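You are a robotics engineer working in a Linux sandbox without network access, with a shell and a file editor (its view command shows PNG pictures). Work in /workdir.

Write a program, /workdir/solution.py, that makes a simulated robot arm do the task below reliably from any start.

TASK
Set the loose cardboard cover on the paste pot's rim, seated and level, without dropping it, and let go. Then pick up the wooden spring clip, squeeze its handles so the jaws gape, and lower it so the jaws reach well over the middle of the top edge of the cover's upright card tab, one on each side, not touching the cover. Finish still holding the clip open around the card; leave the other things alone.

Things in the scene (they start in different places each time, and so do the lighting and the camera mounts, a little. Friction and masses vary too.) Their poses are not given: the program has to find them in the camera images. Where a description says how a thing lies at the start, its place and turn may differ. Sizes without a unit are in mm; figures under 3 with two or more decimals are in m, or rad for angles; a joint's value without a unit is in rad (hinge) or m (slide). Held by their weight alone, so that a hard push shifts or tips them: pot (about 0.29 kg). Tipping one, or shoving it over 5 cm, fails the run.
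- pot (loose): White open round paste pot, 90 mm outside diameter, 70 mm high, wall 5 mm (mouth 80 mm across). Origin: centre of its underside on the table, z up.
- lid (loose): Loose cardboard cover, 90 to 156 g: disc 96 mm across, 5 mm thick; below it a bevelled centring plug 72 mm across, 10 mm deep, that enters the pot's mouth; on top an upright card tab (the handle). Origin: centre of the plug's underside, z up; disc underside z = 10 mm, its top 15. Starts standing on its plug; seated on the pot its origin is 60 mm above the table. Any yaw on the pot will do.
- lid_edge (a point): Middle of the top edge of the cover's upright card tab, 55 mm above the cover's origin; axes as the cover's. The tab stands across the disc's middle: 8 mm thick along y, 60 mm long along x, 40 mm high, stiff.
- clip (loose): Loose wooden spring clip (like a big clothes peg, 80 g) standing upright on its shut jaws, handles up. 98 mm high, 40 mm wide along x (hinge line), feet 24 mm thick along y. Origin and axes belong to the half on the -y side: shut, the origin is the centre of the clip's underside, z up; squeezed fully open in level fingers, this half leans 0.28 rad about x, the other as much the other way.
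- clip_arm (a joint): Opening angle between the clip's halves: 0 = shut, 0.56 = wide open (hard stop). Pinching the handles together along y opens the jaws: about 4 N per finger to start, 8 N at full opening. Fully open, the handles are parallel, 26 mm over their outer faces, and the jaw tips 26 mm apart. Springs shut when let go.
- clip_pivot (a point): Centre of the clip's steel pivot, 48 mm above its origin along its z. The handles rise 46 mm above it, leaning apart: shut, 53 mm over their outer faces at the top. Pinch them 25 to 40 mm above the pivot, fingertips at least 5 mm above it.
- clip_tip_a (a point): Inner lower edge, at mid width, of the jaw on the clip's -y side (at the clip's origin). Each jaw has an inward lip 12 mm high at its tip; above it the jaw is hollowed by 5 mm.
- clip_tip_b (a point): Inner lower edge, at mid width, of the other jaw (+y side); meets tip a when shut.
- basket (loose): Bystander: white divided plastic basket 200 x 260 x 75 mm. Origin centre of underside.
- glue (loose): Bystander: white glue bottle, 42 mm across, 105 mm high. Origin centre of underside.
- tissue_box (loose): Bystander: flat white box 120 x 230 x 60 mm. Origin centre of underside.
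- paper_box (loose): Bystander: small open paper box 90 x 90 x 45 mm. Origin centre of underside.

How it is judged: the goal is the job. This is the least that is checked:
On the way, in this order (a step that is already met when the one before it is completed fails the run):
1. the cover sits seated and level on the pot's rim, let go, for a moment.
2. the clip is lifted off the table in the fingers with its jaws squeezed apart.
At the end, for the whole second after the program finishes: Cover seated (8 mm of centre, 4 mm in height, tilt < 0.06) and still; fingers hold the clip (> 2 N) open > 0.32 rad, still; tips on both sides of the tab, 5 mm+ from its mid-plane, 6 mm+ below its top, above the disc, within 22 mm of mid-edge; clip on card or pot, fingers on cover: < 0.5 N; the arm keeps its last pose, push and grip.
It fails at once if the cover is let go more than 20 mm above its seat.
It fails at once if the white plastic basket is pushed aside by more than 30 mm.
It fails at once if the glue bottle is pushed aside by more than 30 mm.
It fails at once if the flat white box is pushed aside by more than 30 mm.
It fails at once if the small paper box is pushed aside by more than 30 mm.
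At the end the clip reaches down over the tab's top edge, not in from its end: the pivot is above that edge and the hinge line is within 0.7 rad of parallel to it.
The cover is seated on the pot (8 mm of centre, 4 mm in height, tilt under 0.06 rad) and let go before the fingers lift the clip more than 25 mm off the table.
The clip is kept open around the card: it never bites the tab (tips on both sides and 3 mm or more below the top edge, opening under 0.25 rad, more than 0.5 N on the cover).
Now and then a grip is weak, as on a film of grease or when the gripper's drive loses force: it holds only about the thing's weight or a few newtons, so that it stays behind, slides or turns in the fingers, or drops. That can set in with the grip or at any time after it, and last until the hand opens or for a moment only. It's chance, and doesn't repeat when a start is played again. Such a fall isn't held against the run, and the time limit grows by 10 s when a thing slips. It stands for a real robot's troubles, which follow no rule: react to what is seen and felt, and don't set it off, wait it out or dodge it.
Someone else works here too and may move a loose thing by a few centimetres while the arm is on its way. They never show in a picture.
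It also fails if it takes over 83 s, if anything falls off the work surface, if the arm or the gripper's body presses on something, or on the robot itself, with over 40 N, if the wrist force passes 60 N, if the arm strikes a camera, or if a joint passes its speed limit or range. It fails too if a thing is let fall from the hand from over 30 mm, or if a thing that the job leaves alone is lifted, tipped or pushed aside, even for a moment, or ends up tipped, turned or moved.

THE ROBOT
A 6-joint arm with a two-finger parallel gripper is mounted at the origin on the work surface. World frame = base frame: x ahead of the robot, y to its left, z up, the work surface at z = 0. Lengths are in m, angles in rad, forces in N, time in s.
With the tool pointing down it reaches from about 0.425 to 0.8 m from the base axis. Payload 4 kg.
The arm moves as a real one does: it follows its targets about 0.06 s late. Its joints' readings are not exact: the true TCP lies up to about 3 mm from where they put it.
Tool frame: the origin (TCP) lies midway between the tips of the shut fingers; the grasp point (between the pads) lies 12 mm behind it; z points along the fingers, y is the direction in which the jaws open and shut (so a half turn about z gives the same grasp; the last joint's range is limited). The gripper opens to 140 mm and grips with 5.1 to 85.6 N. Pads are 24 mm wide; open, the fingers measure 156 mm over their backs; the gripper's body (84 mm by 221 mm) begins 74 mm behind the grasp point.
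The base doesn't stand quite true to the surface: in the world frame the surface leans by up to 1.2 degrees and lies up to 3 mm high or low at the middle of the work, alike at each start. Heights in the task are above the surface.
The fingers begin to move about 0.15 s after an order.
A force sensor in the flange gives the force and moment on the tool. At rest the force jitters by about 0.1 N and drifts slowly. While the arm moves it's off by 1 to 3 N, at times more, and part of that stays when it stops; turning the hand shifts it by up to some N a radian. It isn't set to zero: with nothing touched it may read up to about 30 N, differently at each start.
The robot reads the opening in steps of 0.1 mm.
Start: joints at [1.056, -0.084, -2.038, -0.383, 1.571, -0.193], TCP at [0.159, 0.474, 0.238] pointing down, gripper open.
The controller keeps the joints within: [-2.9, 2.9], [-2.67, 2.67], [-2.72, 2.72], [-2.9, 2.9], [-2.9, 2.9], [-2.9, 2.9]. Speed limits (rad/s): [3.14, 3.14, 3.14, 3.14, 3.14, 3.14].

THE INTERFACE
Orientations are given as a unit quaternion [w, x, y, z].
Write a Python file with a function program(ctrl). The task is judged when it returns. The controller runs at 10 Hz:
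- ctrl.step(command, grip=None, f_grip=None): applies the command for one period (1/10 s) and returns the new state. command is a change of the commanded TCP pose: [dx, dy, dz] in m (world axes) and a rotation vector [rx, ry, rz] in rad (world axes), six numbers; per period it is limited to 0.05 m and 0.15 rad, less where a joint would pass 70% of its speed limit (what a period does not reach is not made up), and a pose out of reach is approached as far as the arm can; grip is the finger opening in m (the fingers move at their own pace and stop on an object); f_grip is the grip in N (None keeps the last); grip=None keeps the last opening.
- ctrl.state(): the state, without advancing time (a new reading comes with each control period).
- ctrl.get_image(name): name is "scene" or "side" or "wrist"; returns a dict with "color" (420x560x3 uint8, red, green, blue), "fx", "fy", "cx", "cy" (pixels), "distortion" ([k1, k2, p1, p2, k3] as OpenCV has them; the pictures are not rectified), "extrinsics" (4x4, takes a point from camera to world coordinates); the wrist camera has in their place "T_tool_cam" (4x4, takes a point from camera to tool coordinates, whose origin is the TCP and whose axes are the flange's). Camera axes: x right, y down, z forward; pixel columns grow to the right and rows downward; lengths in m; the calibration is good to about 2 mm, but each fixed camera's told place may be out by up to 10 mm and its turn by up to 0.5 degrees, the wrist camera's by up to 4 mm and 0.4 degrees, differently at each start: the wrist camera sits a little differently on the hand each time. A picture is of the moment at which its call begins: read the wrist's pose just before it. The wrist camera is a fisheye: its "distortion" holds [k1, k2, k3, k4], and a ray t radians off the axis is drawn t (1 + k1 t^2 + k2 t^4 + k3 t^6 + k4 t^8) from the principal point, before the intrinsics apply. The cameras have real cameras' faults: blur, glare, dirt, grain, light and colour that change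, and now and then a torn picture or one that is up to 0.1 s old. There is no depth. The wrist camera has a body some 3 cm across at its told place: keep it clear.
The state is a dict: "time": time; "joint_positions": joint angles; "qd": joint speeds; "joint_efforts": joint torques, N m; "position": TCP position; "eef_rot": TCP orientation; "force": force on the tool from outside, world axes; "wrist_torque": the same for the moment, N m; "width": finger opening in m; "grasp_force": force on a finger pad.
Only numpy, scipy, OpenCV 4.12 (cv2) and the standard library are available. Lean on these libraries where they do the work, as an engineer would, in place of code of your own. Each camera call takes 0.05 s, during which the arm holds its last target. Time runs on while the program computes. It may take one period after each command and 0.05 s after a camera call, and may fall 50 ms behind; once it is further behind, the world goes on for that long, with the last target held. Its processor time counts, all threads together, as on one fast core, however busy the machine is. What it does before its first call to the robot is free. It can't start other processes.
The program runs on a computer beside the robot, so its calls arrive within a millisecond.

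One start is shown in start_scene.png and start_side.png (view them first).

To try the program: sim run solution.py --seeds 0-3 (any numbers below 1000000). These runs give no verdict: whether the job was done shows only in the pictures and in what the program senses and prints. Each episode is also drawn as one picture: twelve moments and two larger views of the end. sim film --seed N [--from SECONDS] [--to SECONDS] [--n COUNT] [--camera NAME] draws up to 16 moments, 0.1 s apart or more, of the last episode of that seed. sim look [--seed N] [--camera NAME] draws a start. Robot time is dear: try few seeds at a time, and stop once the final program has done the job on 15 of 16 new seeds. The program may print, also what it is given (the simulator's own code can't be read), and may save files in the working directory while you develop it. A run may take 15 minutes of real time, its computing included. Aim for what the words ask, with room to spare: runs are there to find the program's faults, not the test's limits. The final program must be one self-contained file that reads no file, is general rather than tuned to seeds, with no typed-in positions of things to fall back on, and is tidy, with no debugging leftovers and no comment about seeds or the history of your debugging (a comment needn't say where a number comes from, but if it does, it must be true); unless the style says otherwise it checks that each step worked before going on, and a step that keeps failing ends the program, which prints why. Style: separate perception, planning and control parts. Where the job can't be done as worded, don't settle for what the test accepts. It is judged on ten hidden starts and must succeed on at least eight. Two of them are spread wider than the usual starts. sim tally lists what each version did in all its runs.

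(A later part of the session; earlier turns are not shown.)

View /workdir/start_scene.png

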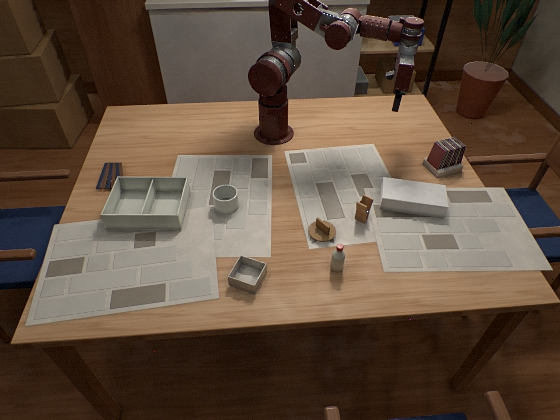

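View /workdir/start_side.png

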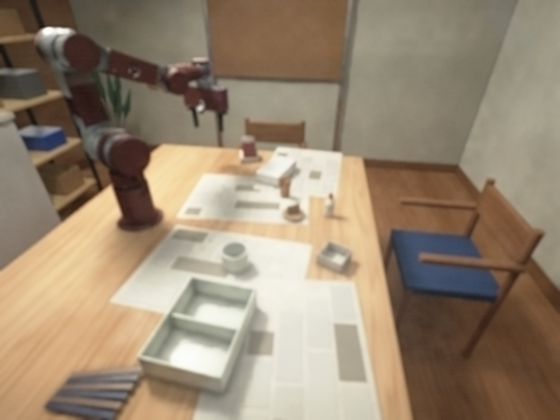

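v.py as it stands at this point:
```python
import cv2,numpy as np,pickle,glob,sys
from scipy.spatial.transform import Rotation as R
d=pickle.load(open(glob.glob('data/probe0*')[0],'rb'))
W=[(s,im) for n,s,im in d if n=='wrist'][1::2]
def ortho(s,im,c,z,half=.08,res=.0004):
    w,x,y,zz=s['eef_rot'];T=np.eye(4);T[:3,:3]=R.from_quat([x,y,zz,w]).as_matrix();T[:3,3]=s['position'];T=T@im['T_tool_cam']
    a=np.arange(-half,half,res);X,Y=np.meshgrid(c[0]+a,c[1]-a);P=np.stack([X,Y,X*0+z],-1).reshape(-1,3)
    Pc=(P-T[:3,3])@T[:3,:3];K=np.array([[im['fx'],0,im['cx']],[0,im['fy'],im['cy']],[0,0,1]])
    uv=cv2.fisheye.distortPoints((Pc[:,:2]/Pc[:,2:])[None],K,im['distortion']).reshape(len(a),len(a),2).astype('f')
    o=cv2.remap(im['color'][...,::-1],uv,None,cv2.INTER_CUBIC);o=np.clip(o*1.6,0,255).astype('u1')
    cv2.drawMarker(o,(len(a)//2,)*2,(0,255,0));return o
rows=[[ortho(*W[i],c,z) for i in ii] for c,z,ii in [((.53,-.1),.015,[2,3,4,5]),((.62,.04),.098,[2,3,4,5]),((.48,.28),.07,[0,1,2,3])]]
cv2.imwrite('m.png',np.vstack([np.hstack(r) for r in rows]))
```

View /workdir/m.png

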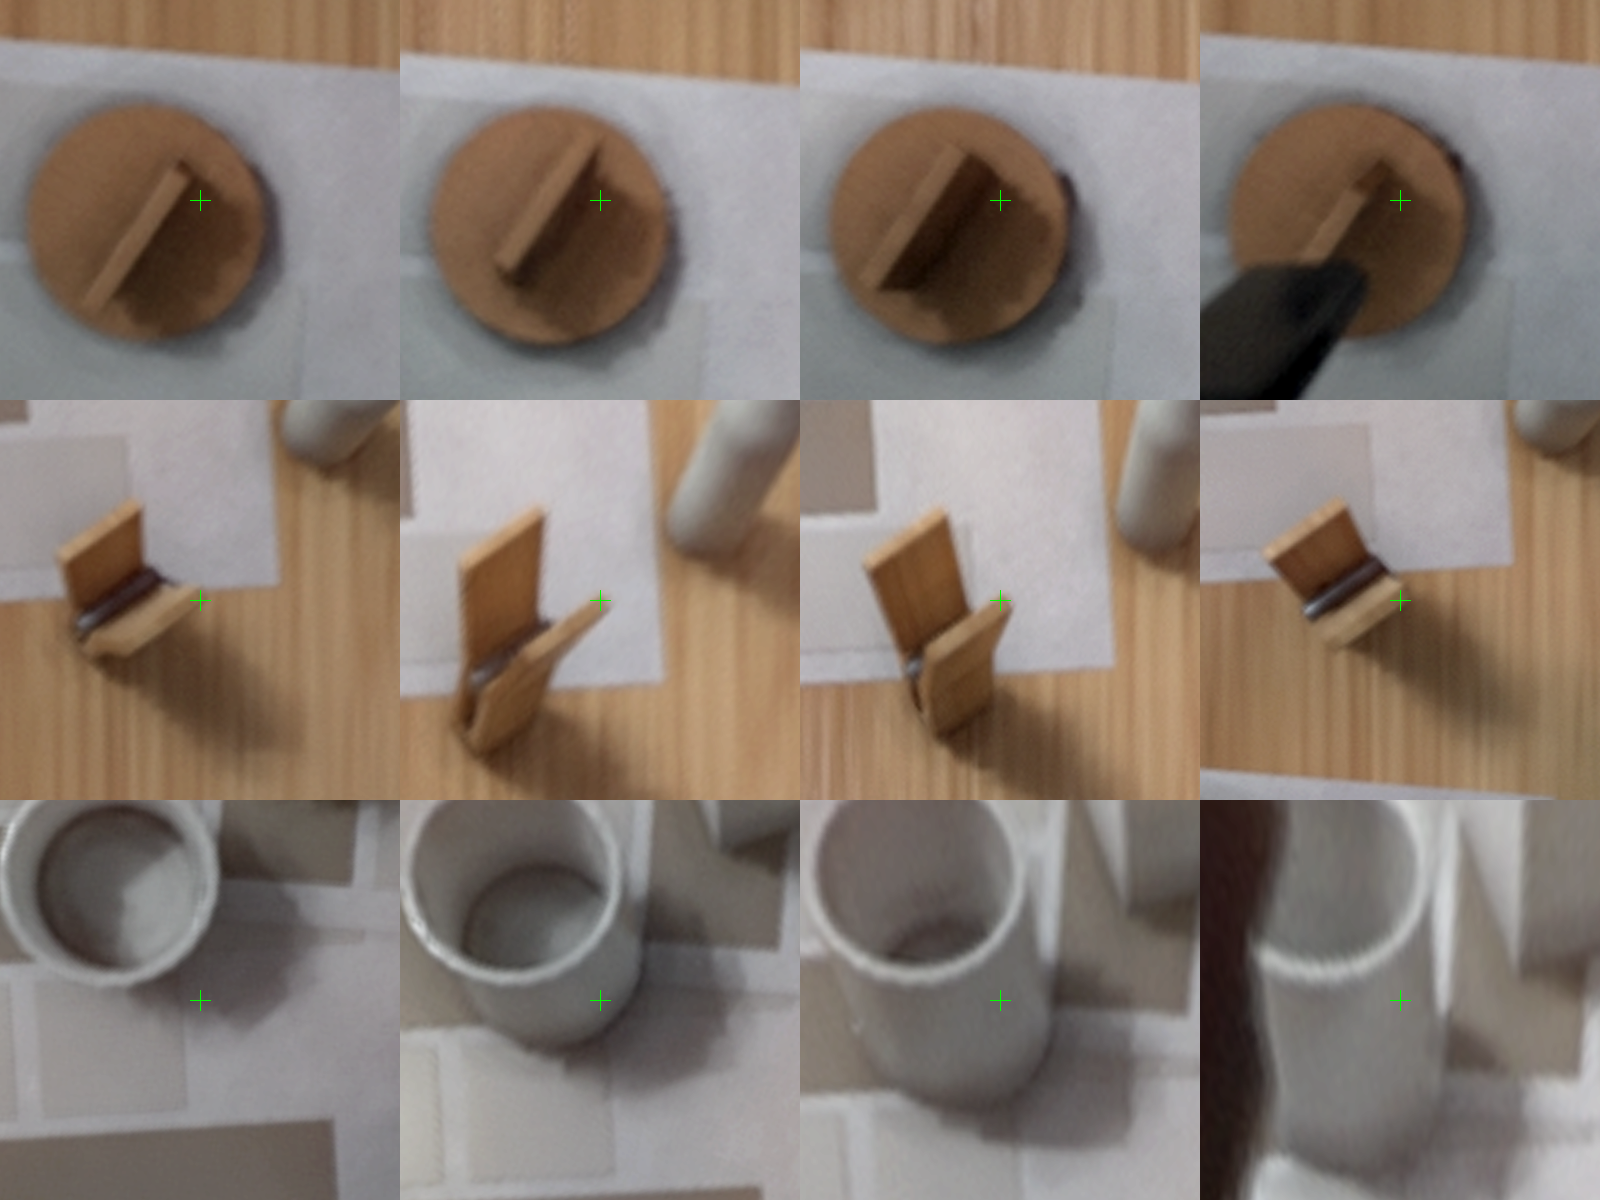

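```bash
cd /workdir; cat > probe2.py <<'E'
import numpy as np, pickle, time, os
from scipy.spatial.transform import Rotation as R
def rot(s):
    w,x,y,z=s['eef_rot']; return R.from_quat([x,y,z,w])
def program(ctrl):
    np.set_printoptions(precision=4,suppress=True,linewidth=200)
    out=[]
    def snap(n,tag=''):
        s=ctrl.state(); im=ctrl.get_image(n); out.append((n,s,im,tag)); return im
    def show(s,t=''): print(t,round(s['time'],2),s['position'],s['force'],s['wrist_torque'],round(s['width'],4),round(s['grasp_force'],1))
    for i in range(5): s=ctrl.step(np.zeros(6)); show(s)
    p=np.array(s['position']); r=rot(s)
    def down(yaw): return R.from_euler('z',yaw)*R.from_euler('x',np.pi)
    def go(P,yaw,v=.03,log=False,**k):
        nonlocal p,r
        P=np.array(P);Rr=down(yaw)
        n=int(max(np.linalg.norm(P-p)/v,(Rr*r.inv()).magnitude()/0.12,1))+1
        d=(P-p)/n; w=(Rr*r.inv()).as_rotvec()/n
        for i in range(n):
            s=ctrl.step(np.r_[d,w],**k)
            if log: show(s)
        p=P;r=Rr
        for i in range(3):
            s=ctrl.step(np.zeros(6))
            if log: show(s)
        print('at',round(s['time'],2),s['position']-P,s['joint_positions'],s['force'],(rot(s)*Rr.inv()).as_rotvec())
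    def wait(n,**k):
        for i in range(n): show(ctrl.step(np.zeros(6),**k))
    L=np.array([.509,-.109]);ly=np.radians(55);C=np.array([.590,.049]);cy=np.radians(36);P=np.array([.444,.331])
    go([.45,.2,.2],.5)
    for y in [cy+np.pi/2,cy,cy-np.pi/2]:
        go([*C,.13],y); snap('wrist','clip')
    go([*L,.15],ly-np.pi/2)
    for y in [ly-np.pi/2,ly]:
        go([*L,.12],y); snap('wrist','lid')
    go([*L,.07],ly,grip=.05); snap('wrist','lid')
    go([*L,.032],ly,v=.01); snap('wrist','lid')
    wait(8,grip=0,f_grip=25); snap('wrist','lidheld')
    go([*L,.05],ly,v=.005,log=True); snap('wrist','lidheld')
    go([*L,.15],ly); snap('wrist','lidheld')
    py=2.2
    go([*(P-.11*np.array([np.cos(py),np.sin(py)])),.15],py); snap('wrist','pot')
    go([*(P-.1*np.array([np.cos(py),np.sin(py)])),.12],py); snap('wrist','pot')
    go([*P,.12],py); snap('wrist','over');snap('scene','over')
    f0=ctrl.state()['force'][2]
    for i in range(40):
        s=ctrl.step([0,0,-.001,0,0,0]); p=p+[0,0,-.001]; show(s)
        if s['force'][2]-f0>5: break
    wait(3); snap('wrist','seated')
    wait(6,grip=.05); snap('wrist','released')
    go([*P,.18],py); snap('wrist','seated'); snap('scene','seated')
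    go([*C,.18],cy,grip=.08)
    go([*C,.11],cy); snap('wrist','clip')
    go([*C,.068],cy,v=.01); snap('wrist','clip')
    for g in np.arange(.06,.018,-.004): wait(1,grip=g,f_grip=20)
    wait(5,grip=0); snap('wrist','clipheld')
    go([*C,.088],cy,v=.005,log=True); snap('wrist','clipheld')
    go([*C,.23],cy); snap('wrist','clipheld'); snap('scene','clipheld');snap('side','clipheld')
    go([*(P-.05*np.array([np.cos(py),np.sin(py)])),.22],py); snap('wrist','tab')
    go([*P,.2],py); snap('wrist','tab')
    go([*P,.162],py,v=.005,log=True); snap('wrist','end');snap('scene','end')
    pickle.dump(out,open('data/probe2.pkl','wb'))
E
sim run probe2.py --seeds 1
```

```text
seed 1: ran (33.25 s)
  peaks (forces smoothed over 0.04 s; joint_speed as a share of its limit): {'wrist_N': 42.39, 'joint_speed': 0.44}
  printed:
     0.1 [0.156  0.4697 0.2302] [ 0.7652 -5.3332 -2.6318] [-0.0639  0.0244 -0.0547] 0.1405 0.0
     0.2 [0.1561 0.4698 0.2305] [ 0.6289 -5.1572 -2.3933] [-0.0565  0.008  -0.0496] 0.1405 0.0
     0.3 [0.156  0.4697 0.2303] [ 0.396  -5.0433 -2.5302] [-0.0664  0.005  -0.0616] 0.1405 0.0
     0.4 [0.156  0.4697 0.2303] [ 0.7894 -4.9002 -2.3391] [-0.0603  0.0127 -0.0533] 0.1405 0.0
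     0.5 [0.156  0.4698 0.2304] [ 0.7252 -4.679  -2.0374] [-0.0611  0.0069 -0.046 ] 0.1405 0.0
    at 2.2 [-0.0004  0.004   0.0041] [ 0.2302 -0.055  -2.1409 -0.5242  1.5724 -0.2705] [-2.1305 -4.9239 -3.5664] [ 0.0036 -0.0085  0.0007]
    at 4.0 [0.0017 0.0049 0.0069] [-0.078   0.3793 -1.863  -0.6599  1.5871 -2.2774] [ 2.1362 -2.5324 -2.6833] [0.0171 0.0103 0.0002]
    at 5.75 [0.0026 0.0046 0.0081] [-0.0754  0.3744 -1.8915 -0.7112  1.5801 -0.7041] [-1.4903 -5.3402 -2.6416] [ 0.0081 -0.0168  0.0004]
    at 7.5 [0.0025 0.0044 0.0083] [-0.0644  0.3776 -1.8794 -0.6957  1.5545  0.8779] [-5.4168 -2.0857 -2.3365] [-0.0169 -0.0084  0.0001]
    at 8.45 [0.0028 0.0046 0.0086] [-0.3815  0.1306 -2.1314 -0.7093  1.5631  0.2293] [-4.4081 -2.531  -2.9003] [-0.0139 -0.0139  0.    ]
    at 8.95 [0.0034 0.0048 0.009 ] [-0.3806  0.2084 -2.1656 -0.822   1.5631  0.229 ] [-5.1535 -2.537  -3.2279] [-0.0142 -0.0146  0.0011]
    at 10.7 [0.0028 0.0045 0.0086] [-0.3941  0.2056 -2.1605 -0.8038  1.5877 -1.3541] [ 0.3324 -5.1242 -2.2621] [ 0.0123 -0.0144  0.0002]
    at 11.25 [0.0044 0.0039 0.0105] [-0.3945  0.3538 -2.1953 -0.9913  1.5884 -1.3543] [-0.2212 -4.9365 -2.7479] [ 0.0113 -0.0186  0.    ]
    at 12.0 [0.003  0.0047 0.0085] [-0.394   0.4855 -2.2051 -1.1281  1.5883 -1.3543] [ 0.377  -5.4342 -3.0675] [ 0.0129 -0.0144  0.0004]
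     12.15 [ 0.512  -0.1044  0.0406] [ 0.0171 -5.1928 -2.7645] [-0.0391  0.0434 -0.0724] 0.05 0.0
     12.25 [ 0.5121 -0.1048  0.0407] [ 0.0044 -5.7937 -2.329 ] [-0.1119  0.0411 -0.0712] 0.0451 0.0
     12.35 [ 0.512  -0.1047  0.0407] [ 0.0284 -5.968  -2.1818] [-0.0946  0.053  -0.0705] 0.0258 0.0
     12.45 [ 0.5122 -0.1046  0.0409] [ 0.5673 -5.016  -0.4115] [-0.0061 -0.1135 -0.0556] 0.0077 25.0
     12.55 [ 0.5122 -0.1046  0.0409] [ 0.5173 -5.2883 -0.9515] [ 0.0132 -0.0889 -0.0913] 0.0077 25.0
     12.65 [ 0.5122 -0.1046  0.0409] [ 0.5893 -5.0746 -0.5273] [-0.0056 -0.1504 -0.0723] 0.0077 25.0
     12.75 [ 0.5122 -0.1046  0.0409] [ 0.4753 -5.3353 -0.4712] [-0.0327 -0.1592 -0.0831] 0.0077 25.0
     12.85 [ 0.5122 -0.1046  0.0409] [ 0.8821 -5.1261 -0.1979] [-0.0528 -0.1956 -0.0706] 0.0077 25.0
     13.0 [ 0.5107 -0.1044  0.0412] [-0.7689 -6.9922 -4.2758] [-0.1455  0.1307 -0.0857] 0.0077 25.0
     13.1 [ 0.5109 -0.1041  0.0463] [-0.201  -4.7712 -3.8746] [-0.0606  0.007  -0.0689] 0.0077 25.0
     13.2 [ 0.5111 -0.1042  0.0512] [-0.585  -5.4196 -3.7601] [-0.0717  0.0504 -0.0677] 0.0077 25.0
     13.3 [ 0.511  -0.1044  0.0556] [ 0.1181 -5.1252 -4.0343] [-0.1263  0.0563 -0.0662] 0.0077 25.0
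     13.4 [ 0.5124 -0.1045  0.0596] [ 0.8681 -5.5758 -2.2086] [-0.0451 -0.0865 -0.0694] 0.0077 25.0
     13.5 [ 0.5115 -0.1046  0.0585] [-0.6823 -5.1825 -4.3294] [-0.0941  0.1136 -0.0676] 0.0077 25.0
     13.6 [ 0.5117 -0.1048  0.0585] [ 0.1215 -6.1152 -3.7746] [-0.144   0.0393 -0.0697] 0.0077 25.0
    at 13.6 [0.0027 0.0042 0.0085] [-0.3947  0.4224 -2.204  -1.0638  1.5876 -1.3544] [ 0.1215 -6.1152 -3.7746] [ 0.0123 -0.014  -0.0002]
    at 14.35 [0.0003 0.0049 0.0049] [-0.395   0.1324 -2.1278 -0.6897  1.5873 -1.3544] [-0.2341 -6.5278 -3.6166] [ 0.0151 -0.0066 -0.0006]
    at 15.9 [0.002  0.0046 0.0069] [ 0.2719  0.2636 -1.9508 -0.6386  1.5893 -1.9285] [ 1.7796 -1.6566 -4.7472] [0.0165 0.0098 0.0003]
    at 16.45 [0.0036 0.0042 0.0094] [ 0.2873  0.322  -1.9893 -0.7406  1.5892 -1.9121] [ 2.1011 -2.4381 -4.5207] [ 0.0177  0.0051 -0.0006]
    at 17.2 [0.0029 0.0052 0.0093] [ 0.464   0.302  -2.0208 -0.7549  1.5897 -1.7368] [ 2.0387 -1.2345 -4.2129] [0.0182 0.0059 0.0009]
     17.4 [0.4472 0.3355 0.1287] [ 2.7458 -2.5221 -3.7386] [-0.1103 -0.0505 -0.0173] 0.0077 25.0
     17.5 [0.4467 0.3355 0.127 ] [ 2.3915 -1.8774 -4.2545] [-0.0698  0.0204 -0.0282] 0.0077 25.0
     17.6 [0.4466 0.3354 0.1257] [ 2.4685 -2.0306 -3.647 ] [-0.0994 -0.012  -0.0362] 0.0077 25.0
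     17.7 [0.4467 0.3354 0.1247] [ 2.464  -1.6026 -4.1929] [-0.0943 -0.0196 -0.0259] 0.0077 25.0
     17.8 [0.4466 0.3354 0.1237] [ 1.9546 -1.4192 -3.5898] [-0.0647  0.0046 -0.0242] 0.0077 25.0
     17.9 [0.4467 0.3353 0.1226] [ 2.6    -1.6158 -3.6479] [-0.1008 -0.0049 -0.0171] 0.0077 25.0
     18.0 [0.4466 0.3354 0.1216] [ 2.0751 -1.7992 -3.4556] [-0.0776  0.0003 -0.0215] 0.0077 25.0
     18.1 [0.4466 0.3354 0.1206] [ 2.5145 -1.9391 -3.6739] [-0.0716 -0.0012 -0.0217] 0.0077 25.0
     18.2 [0.4467 0.3353 0.1196] [ 2.6123 -2.4397 -3.2877] [-0.0899 -0.0136 -0.0166] 0.0077 25.0
     18.3 [0.4466 0.3354 0.1186] [ 2.5875 -2.3197 -3.5671] [-0.0776  0.0079 -0.0222] 0.0077 25.0
     18.4 [0.4467 0.3353 0.1176] [ 2.5347 -2.4703 -3.5015] [-0.078  -0.0016 -0.0182] 0.0077 25.0
     18.5 [0.4467 0.3353 0.1166] [ 1.822  -2.2892 -3.3387] [-0.0857 -0.0077 -0.0166] 0.0077 25.0
     18.6 [0.4466 0.3354 0.1156] [ 2.0308 -2.1881 -3.7528] [-0.0876 -0.0024 -0.0193] 0.0077 25.0
     18.7 [0.4467 0.3353 0.1146] [ 2.5648 -2.2471 -3.521 ] [-0.0791 -0.0026 -0.0336] 0.0077 25.0
     18.8 [0.4467 0.3353 0.1136] [ 2.6552 -2.3984 -3.9704] [-0.0928 -0.0038 -0.0164] 0.0077 25.0
     18.9 [0.4467 0.3353 0.1126] [ 2.488  -2.7558 -3.3993] [-0.0946  0.0124 -0.0214] 0.0077 25.0
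     19.0 [0.4467 0.3353 0.1116] [ 2.5123 -2.619  -3.7276] [-0.0818 -0.0016 -0.0157] 0.0077 25.0
     19.1 [0.4467 0.3353 0.1106] [ 2.5306 -2.4458 -3.8634] [-0.08   -0.0041 -0.0196] 0.0077 25.0
     19.2 [0.4467 0.3353 0.1096] [ 2.2581 -2.5952 -3.4169] [-0.0901 -0.0065 -0.0214] 0.0077 25.0
     19.3 [0.4466 0.3354 0.1086] [ 2.3729 -2.5971 -3.6638] [-0.1042  0.0293 -0.0253] 0.0077 25.0
     19.4 [0.4469 0.3356 0.1081] [ 1.8852 -3.0982 -1.362 ] [-0.2083  0.2047 -0.0491] 0.0077 25.0
     19.5 [0.447  0.3358 0.1073] [ 1.1326 -2.6965 -0.4666] [-0.1424  0.2404 -0.027 ] 0.0077 25.0
     19.6 [0.4463 0.3352 0.1052] [ 2.1364 -2.6284 -3.8344] [-0.1163  0.0144 -0.0283] 0.0077 25.0
     19.7 [0.4463 0.3354 0.1043] [ 1.7183 -2.4416 -3.411 ] [-0.0787  0.0036 -0.012 ] 0.0077 25.0
     19.8 [0.4465 0.3354 0.1035] [ 2.2433 -2.7231 -3.6554] [-0.0947  0.0374 -0.0253] 0.0077 25.0
     19.9 [0.4465 0.3354 0.1025] [ 2.0131 -2.5306 -4.0476] [-0.1046  0.0268 -0.0162] 0.0077 25.0
     20.0 [0.4465 0.3354 0.1016] [ 2.0549 -2.459  -2.9188] [-0.1154  0.0221 -0.0247] 0.0077 25.0
     20.1 [0.4471 0.3357 0.1014] [ 0.8273 -3.38   -0.1111] [-0.2772  0.3558 -0.    ] 0.0077 25.0
     20.2 [0.4477 0.336  0.1012] [ 0.1355 -3.7091  4.8039] [-0.3339  0.5897  0.0154] 0.0077 25.0
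     20.3 [0.4481 0.3363 0.1012] [-0.3834 -4.1362  5.9414] [-0.333   0.6978  0.0194] 0.0077 25.0
     20.4 [0.4481 0.3363 0.1012] [-0.261  -4.26    5.8774] [-0.3189  0.6641  0.0082] 0.0077 25.0
     20.5 [0.4481 0.3363 0.1012] [-0.0334 -4.042   5.8106] [-0.3319  0.6613  0.0225] 0.0077 25.0
     20.65 [0.4481 0.3363 0.1012] [ 0.0611 -4.1533  5.719 ] [-0.3338  0.6494  0.0246] 0.0077 25.0
     20.75 [0.4474 0.3359 0.1   ] [ 1.9751 -2.1259 -2.7669] [-0.0533  0.0006 -0.0175] 0.0125 0.0
     20.85 [0.4466 0.3355 0.099 ] [ 2.2056 -2.5661 -2.5275] [-0.1031 -0.004  -0.0128] 0.0319 0.0
     20.95 [0.4466 0.3354 0.099 ] [ 2.3236 -2.6121 -2.7264] [-0.1066 -0.0209 -0.0304] 0.0474 0.0
     21.05 [0.4465 0.3354 0.0989] [ 2.5386 -2.4038 -2.2867] [-0.0943 -0.0088 -0.0212] 0.0497 0.0
     21.15 [0.4464 0.3354 0.0988] [ 2.4961 -2.5332 -2.9257] [-0.0993 -0.0201 -0.0151] 0.05 0.0
    at 21.8 [0.0012 0.0038 0.006 ] [ 0.4635  0.1784 -1.947  -0.5506  1.5891 -1.7366] [ 3.0945 -1.4846 -1.572 ] [0.0145 0.0117 0.0001]
    at 23.6 [0.0025 0.0045 0.0076] [-0.0755  0.2797 -1.8294 -0.5539  1.5798 -0.7041] [-1.2521 -6.4257 -2.308 ] [ 0.0078 -0.0163  0.0003]
    at 24.2 [0.004  0.0049 0.0105] [-0.0746  0.4165 -1.9076 -0.7743  1.58   -0.7038] [-1.76   -5.6837 -2.2074] [ 0.0076 -0.0217  0.001 ]
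    at 25.05 [0.0024 0.0043 0.0077] [-0.0758  0.5232 -1.9336 -0.9018  1.5797 -0.7037] [-1.3931 -5.7084 -3.1618] [ 0.0077 -0.0165 -0.0004]
     25.2 [0.5926 0.0532 0.0761] [-0.9367 -5.5745 -2.4816] [-0.0995  0.0678 -0.0761] 0.08 0.0
     25.3 [0.5927 0.0533 0.0762] [-0.8576 -5.2208 -2.2263] [-0.0689  0.0565 -0.0694] 0.0751 0.0
     25.4 [0.5926 0.0533 0.0761] [-1.0619 -5.3341 -2.3014] [-0.0723  0.0501 -0.0834] 0.0599 0.0
     25.5 [0.5927 0.0532 0.0762] [-1.0515 -5.6422 -2.5234] [-0.0993  0.044  -0.0861] 0.0541 0.1
     25.6 [0.593  0.0531 0.0766] [-0.5282 -5.8249 -1.6843] [-0.1676  0.0093 -0.0822] 0.0498 2.9
     25.7 [0.5934 0.0529 0.0772] [ 0.0065 -5.553  -0.0861] [-0.1609 -0.0258 -0.0746] 0.0459 3.7
     25.8 [0.5939 0.0526 0.0778] [-0.7355 -6.6879  2.5353] [-0.4463 -0.0792 -0.0894] 0.0419 4.8
     25.9 [0.5942 0.0528 0.0782] [-1.8178 -5.8813  4.4226] [-0.2846  0.1321 -0.0808] 0.0379 5.1
     26.0 [0.5946 0.0525 0.0787] [-1.3172 -6.8783  5.1133] [-0.44    0.0501 -0.1064] 0.034 6.6
     26.1 [0.595  0.052  0.0792] [-0.9273 -7.7835  5.7389] [-0.634  -0.0541 -0.1006] 0.0299 7.3
     26.2 [0.5952 0.0519 0.0795] [-1.1294 -6.5206  6.2704] [-0.5205 -0.039  -0.0925] 0.0268 20.1
     26.3 [0.5952 0.0519 0.0795] [-1.2818 -7.3617  6.9435] [-0.561  -0.0277 -0.0912] 0.0268 20.0
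     26.4 [0.5952 0.0519 0.0795] [-1.0781 -7.2324  6.8376] [-0.5789 -0.0448 -0.0773] 0.0268 20.0
     26.5 [0.5952 0.0519 0.0795] [-1.307  -7.3107  6.7666] [-0.5621 -0.033  -0.0888] 0.0268 20.0
     26.6 [0.5952 0.0519 0.0795] [-1.2424 -7.3597  6.8702] [-0.5691 -0.0427 -0.0989] 0.0268 20.0
     26.7 [0.5952 0.0519 0.0795] [-1.2181 -7.4168  6.914 ] [-0.5755 -0.0341 -0.0824] 0.0268 20.0
     26.85 [0.5938 0.0522 0.0796] [-0.6238 -6.4543 -0.6552] [-0.1818 -0.1875 -0.0873] 0.0267 19.6
     26.95 [0.5911 0.0534 0.0819] [-1.8671 -4.8187 -4.4231] [-0.015   0.1391 -0.0865] 0.0267 19.4
     27.05 [0.5923 0.053  0.0883] [-1.2865 -5.5208 -2.5463] [-0.0972  0.0421 -0.0888] 0.0267 19.4
     27.15 [0.5924 0.053  0.0935] [-1.1579 -6.7135 -3.7461] [-0.0913  0.0828 -0.0842] 0.0267 19.4
     27.25 [0.5935 0.0533 0.0978] [-0.7424 -5.2103 -1.6064] [-0.0242 -0.015  -0.0761] 0.0267 19.4
     27.35 [0.5925 0.053  0.0964] [-1.8768 -6.0923 -4.0105] [-0.1129  0.1454 -0.0816] 0.0267 19.4
     27.45 [0.593  0.0533 0.0969] [-0.8573 -5.3224 -3.1967] [-0.0769  0.0347 -0.0699] 0.0267 19.4
    at 27.45 [0.003  0.0043 0.0089] [-0.0758  0.4705 -1.9237 -0.8409  1.5798 -0.7037] [-0.8573 -5.3224 -3.1967] [ 0.0077 -0.0182 -0.0003]
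    at 28.3 [0.0009 0.0049 0.0055] [-0.0751  0.2079 -1.7454 -0.3933  1.5802 -0.7037] [-0.5087 -5.4462 -3.243 ] [ 0.0086 -0.0114  0.0004]
    at 30.15 [0.0027 0.0041 0.0083] [ 0.374   0.1195 -1.8658 -0.414   1.5889 -1.8252] [ 1.8611 -2.1653 -2.8376] [ 0.0167  0.0071 -0.0009]
    at 30.7 [0.003  0.0041 0.0079] [ 0.4625  0.1447 -1.9097 -0.4838  1.5893 -1.7369] [ 2.0368 -1.8664 -3.999 ] [ 0.0166  0.0081 -0.0006]
     30.85 [0.4479 0.3354 0.2081] [ 2.0676 -2.1077 -1.7248] [-0.0786 -0.0047 -0.0245] 0.0267 19.4
     30.95 [0.4474 0.335  0.2022] [ 2.6557 -2.4565 -3.346 ] [-0.0949  0.008  -0.0357] 0.0267 19.4
     31.05 [0.4468 0.3346 0.1961] [ 2.1115 -2.1577 -3.6563] [-0.1254 -0.0176 -0.0163] 0.0267 19.4
     31.15 [0.4492 0.3359 0.1951] [ 0.737  -3.0156  9.0656] [-0.4073  0.4072 -0.0226] 0.0265 19.4
     31.25 [0.4516 0.3373 0.1941] [ 2.569  -2.065  16.6296] [ 0.0493 -0.0123 -0.0587] 0.0262 19.9
     31.35 [0.4539 0.339  0.1931] [ 4.2293 -0.6587 23.3195] [ 0.5901 -0.5611 -0.0944] 0.0258 20.1
     31.45 [0.4561 0.3407 0.1921] [ 4.0354  0.1419 31.8384] [ 0.8807 -0.6172 -0.1018] 0.0255 20.0
     31.55 [0.4585 0.3418 0.1909] [ 5.0311  0.5788 39.0345] [ 0.8988 -0.8202 -0.0942] 0.0259 20.4
     31.65 [0.4594 0.342  0.1893] [ 5.4544  0.4503 39.6503] [ 0.8097 -1.004  -0.0994] 0.0262 20.5
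     31.75 [0.4594 0.3421 0.1893] [ 5.6828  0.854  38.445 ] [ 0.7721 -1.0233 -0.0856] 0.0262 20.4
     31.85 [0.4594 0.342  0.1893] [ 5.5386  1.055  38.4552] [ 0.7783 -1.0386 -0.0977] 0.0262 20.4
    at 31.85 [0.0154 0.011  0.0273] [ 0.4626  0.2017 -1.9527 -0.6323  1.5917 -1.7362] [ 5.5386  1.055  38.4552] [ 0.0405 -0.0343 -0.0007]
seed 1 drawn, picture: /workdir/pics/film_2_1.png
1 run
```

```bash
cd /workdir; cat > v.py <<'E'
import cv2,numpy as np,pickle,glob,sys
d=pickle.load(open('data/probe2.pkl','rb'))
t=[]
for i,(n,s,im,tag) in enumerate(d):
    if n!='wrist':continue
    o=cv2.resize(im['color'][150:310,200:360,::-1],None,fx=2,fy=2,interpolation=cv2.INTER_CUBIC)
    if tag=='pot':o=cv2.resize(im['color'][70:310,160:400,::-1],(320,320))
    o=np.clip(o*1.5,0,255).astype('u1');cv2.putText(o,f'{i} {tag}',(5,15),0,.5,(0,255,0));t.append(o)
while len(t)%5:t.append(t[0]*0)
cv2.imwrite('m.png',np.vstack([np.hstack(t[i:i+5]) for i in range(0,len(t),5)]))
E
python3 v.py; sim film --seed 1 --from 30 --to 32 --n 4 --camera side
```

View /workdir/m.png

View /workdir/pics/film_2_1.png

```text
picture: /workdir/pics/part_0_1.png
```

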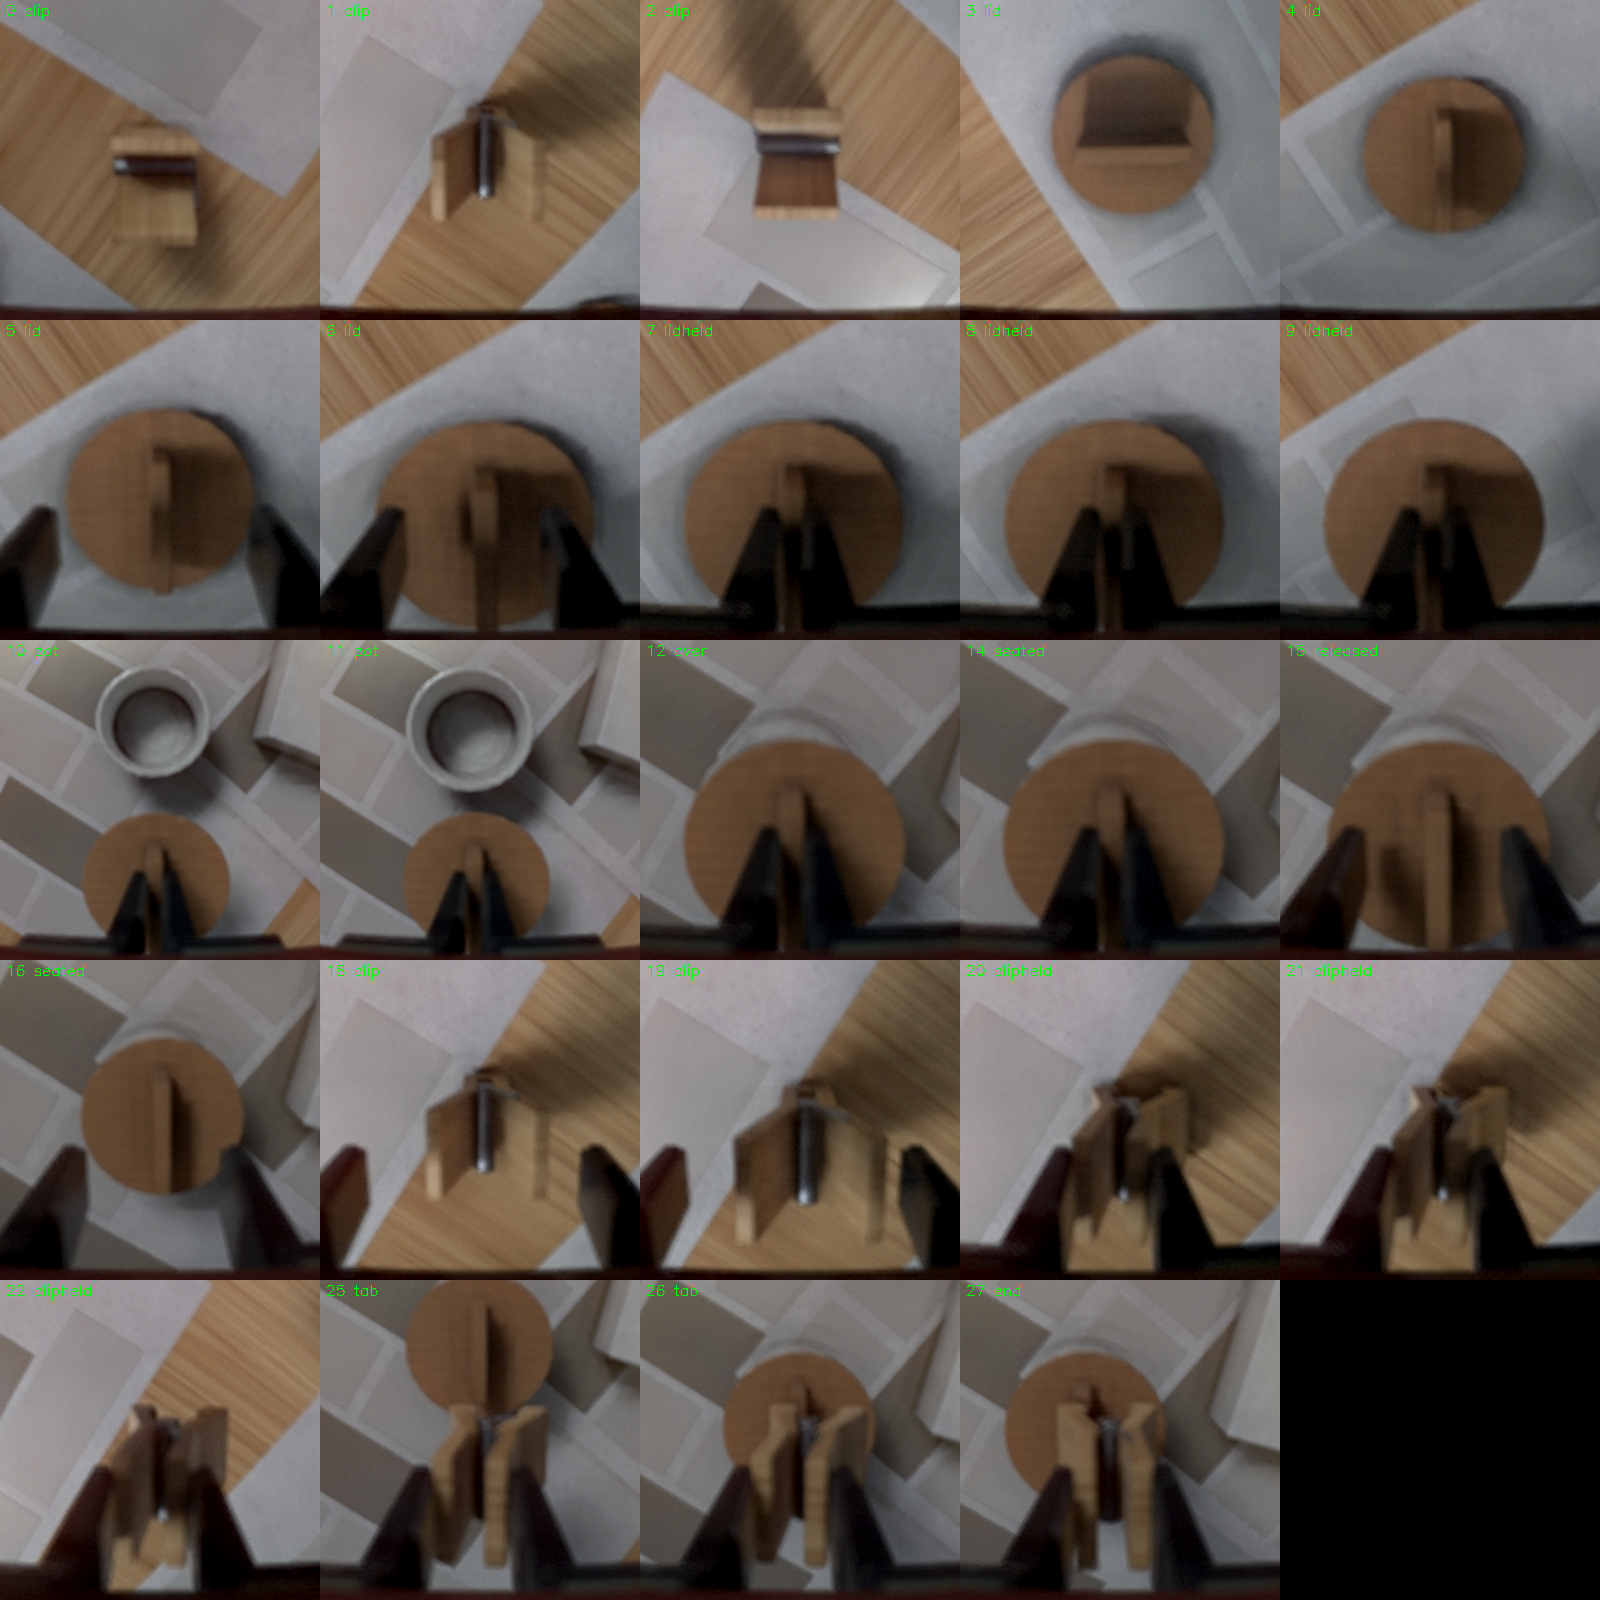

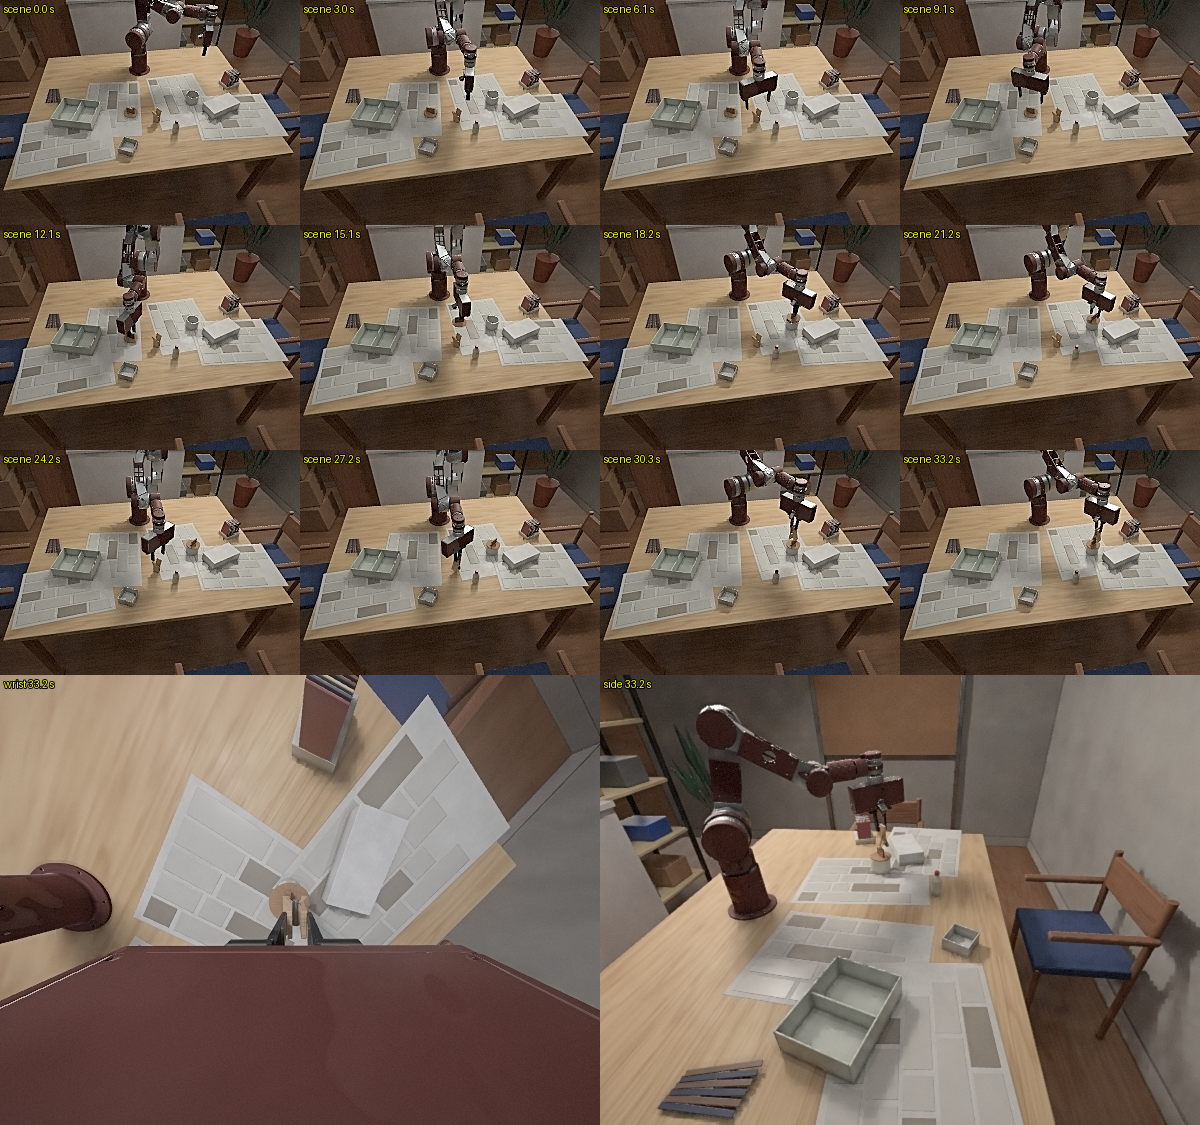

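```bash
cd /workdir; cat > probe3.py <<'E'
import numpy as np, pickle, time, os
from scipy.spatial.transform import Rotation as R
def rot(s):
    w,x,y,z=s['eef_rot']; return R.from_quat([x,y,z,w])
def program(ctrl):
    np.set_printoptions(precision=4,suppress=True,linewidth=200)
    out=[]; s=ctrl.state()
    out.append(('scene',s,ctrl.get_image('scene')))
    p=np.array(s['position']); r=rot(s)
    def down(yaw): return R.from_euler('z',yaw)*R.from_euler('x',np.pi)
    for a in [.66,.22,-.22,-.66]:
        P=np.array([.5*np.cos(a),.5*np.sin(a),.25]);Rr=down(a)
        n=9; u=np.diff((1-np.cos(np.linspace(0,np.pi,n+1)))/2); w=(Rr*r.inv()).as_rotvec()
        for k in u: s=ctrl.step(np.r_[(P-p)*k,w*k])
        p=P;r=Rr;l=[]
        for i in range(3): s=ctrl.step(np.zeros(6)); l+=[*(1000*(s['position']-P)).round(1),abs(s['qd']).max().round(3)]
        for i in range(3):
            s=ctrl.state(); out.append(('wrist',s,ctrl.get_image('wrist')))
        if a==.22: print(np.array(l),1000*(s['position']-P))
    print(out[-1][2]['T_tool_cam'][:3].ravel())
    pickle.dump(out,open(f'data/survey_{int(out[0][2]["color"].sum())}.pkl','wb'))
E
sim run probe3.py --seeds 2-13 | grep -v -e peaks -e printed; ls data
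```

```text
seed 2: ran (6.75 s)
    [2.3   3.9   8.2   0.006 2.1   4.9   8.3   0.01  2.    5.1   8.2   0.002] [2.0877 4.9815 8.1556]
    [-0.0004 -0.9696 -0.2445  0.0728  1.     -0.0002 -0.0005  0.001   0.0004 -0.2445  0.9696 -0.18  ]
seed 3: ran (6.75 s)
    [2.3   3.9   8.2   0.005 2.1   4.9   8.3   0.01  2.    5.1   8.2   0.002] [2.0889 4.9815 8.1586]
    [-0.0004 -0.9696 -0.2445  0.0728  1.     -0.0002 -0.0005  0.001   0.0004 -0.2445  0.9696 -0.1799]
seed 4: ran (6.75 s)
    [2.3   3.9   8.2   0.005 2.1   4.9   8.3   0.009 2.    5.1   8.2   0.002] [2.0869 4.9828 8.1564]
    [-0.0004 -0.9696 -0.2445  0.0728  1.     -0.0002 -0.0005  0.001   0.0004 -0.2445  0.9696 -0.1799]
seed 5: ran (6.75 s)
    [2.3   3.9   8.2   0.006 2.1   4.9   8.3   0.011 2.    5.1   8.2   0.002] [2.0862 4.9808 8.1529]
    [-0.0004 -0.9696 -0.2445  0.0728  1.     -0.0002 -0.0005  0.001   0.0004 -0.2445  0.9696 -0.18  ]
seed 6: ran (6.75 s)
    [2.3   3.9   8.2   0.006 2.1   4.9   8.3   0.01  2.    5.1   8.2   0.002] [2.0864 4.9825 8.156 ]
    [-0.0004 -0.9696 -0.2445  0.0728  1.     -0.0002 -0.0005  0.001   0.0004 -0.2445  0.9696 -0.1799]
seed 7: ran (6.75 s)
    [2.3   3.9   8.2   0.006 2.1   4.9   8.3   0.01  2.    5.1   8.2   0.003] [2.0862 4.9825 8.1555]
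    [-0.0004 -0.9696 -0.2445  0.0728  1.     -0.0002 -0.0005  0.001   0.0004 -0.2445  0.9696 -0.18  ]
seed 8: ran (6.75 s)
    [2.3   3.9   8.2   0.006 2.1   4.9   8.3   0.01  2.    5.1   8.2   0.002] [2.0875 4.9831 8.1552]
    [-0.0004 -0.9696 -0.2445  0.0728  1.     -0.0002 -0.0005  0.001   0.0004 -0.2445  0.9696 -0.18  ]
seed 9: ran (6.75 s)
    [2.3   3.9   8.2   0.006 2.1   4.9   8.3   0.01  2.    5.1   8.2   0.003] [2.0855 4.9827 8.1503]
    [-0.0004 -0.9696 -0.2445  0.0728  1.     -0.0002 -0.0005  0.001   0.0004 -0.2445  0.9696 -0.18  ]
seed 10: ran (6.75 s)
    [2.3   3.9   8.2   0.006 2.1   4.9   8.3   0.009 2.    5.1   8.2   0.002] [2.0894 4.9819 8.1602]
    [-0.0004 -0.9696 -0.2445  0.0728  1.     -0.0002 -0.0005  0.001   0.0004 -0.2445  0.9696 -0.1799]
seed 11: ran (6.75 s)
    [2.3   3.9   8.2   0.006 2.1   4.9   8.3   0.01  2.    5.1   8.2   0.003] [2.0879 4.9802 8.1546]
    [-0.0004 -0.9696 -0.2445  0.0728  1.     -0.0002 -0.0005  0.001   0.0004 -0.2445  0.9696 -0.18  ]
seed 12: ran (6.75 s)
    [2.3   3.9   8.2   0.006 2.1   4.9   8.3   0.01  2.    5.1   8.2   0.002] [2.0882 4.9807 8.1552]
    [-0.0004 -0.9696 -0.2445  0.0728  1.     -0.0002 -0.0005  0.001   0.0004 -0.2445  0.9696 -0.1799]
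seed 13: ran (6.75 s)
    [2.3   3.9   8.2   0.006 2.1   4.9   8.3   0.01  2.    5.1   8.2   0.002] [2.0892 4.9821 8.1574]
    [-0.0004 -0.9696 -0.2445  0.0728  1.     -0.0002 -0.0005  0.001   0.0004 -0.2445  0.9696 -0.18  ]
seed 2 drawn, picture: /workdir/pics/film_14_2.png
seed 3 drawn, picture: /workdir/pics/film_14_3.png
seed 4 drawn, picture: /workdir/pics/film_14_4.png
seed 5 drawn, picture: /workdir/pics/film_14_5.png
seed 6 drawn, picture: /workdir/pics/film_14_6.png
seed 7 drawn, picture: /workdir/pics/film_14_7.png
seed 8 drawn, picture: /workdir/pics/film_14_8.png
seed 9 drawn, picture: /workdir/pics/film_14_9.png
seed 10 drawn, picture: /workdir/pics/film_14_10.png
seed 11 drawn, picture: /workdir/pics/film_14_11.png
seed 12 drawn, picture: /workdir/pics/film_14_12.png
seed 13 drawn, picture: /workdir/pics/film_14_13.png
12 run
probe0_85827.pkl
probe2.pkl
survey_48887234.pkl
survey_49680193.pkl
survey_52515211.pkl
survey_53049368.pkl
survey_54676523.pkl
survey_54931728.pkl
survey_56253946.pkl
survey_56805158.pkl
survey_56973146.pkl
survey_60785380.pkl
survey_60877375.pkl
survey_66670417.pkl
```

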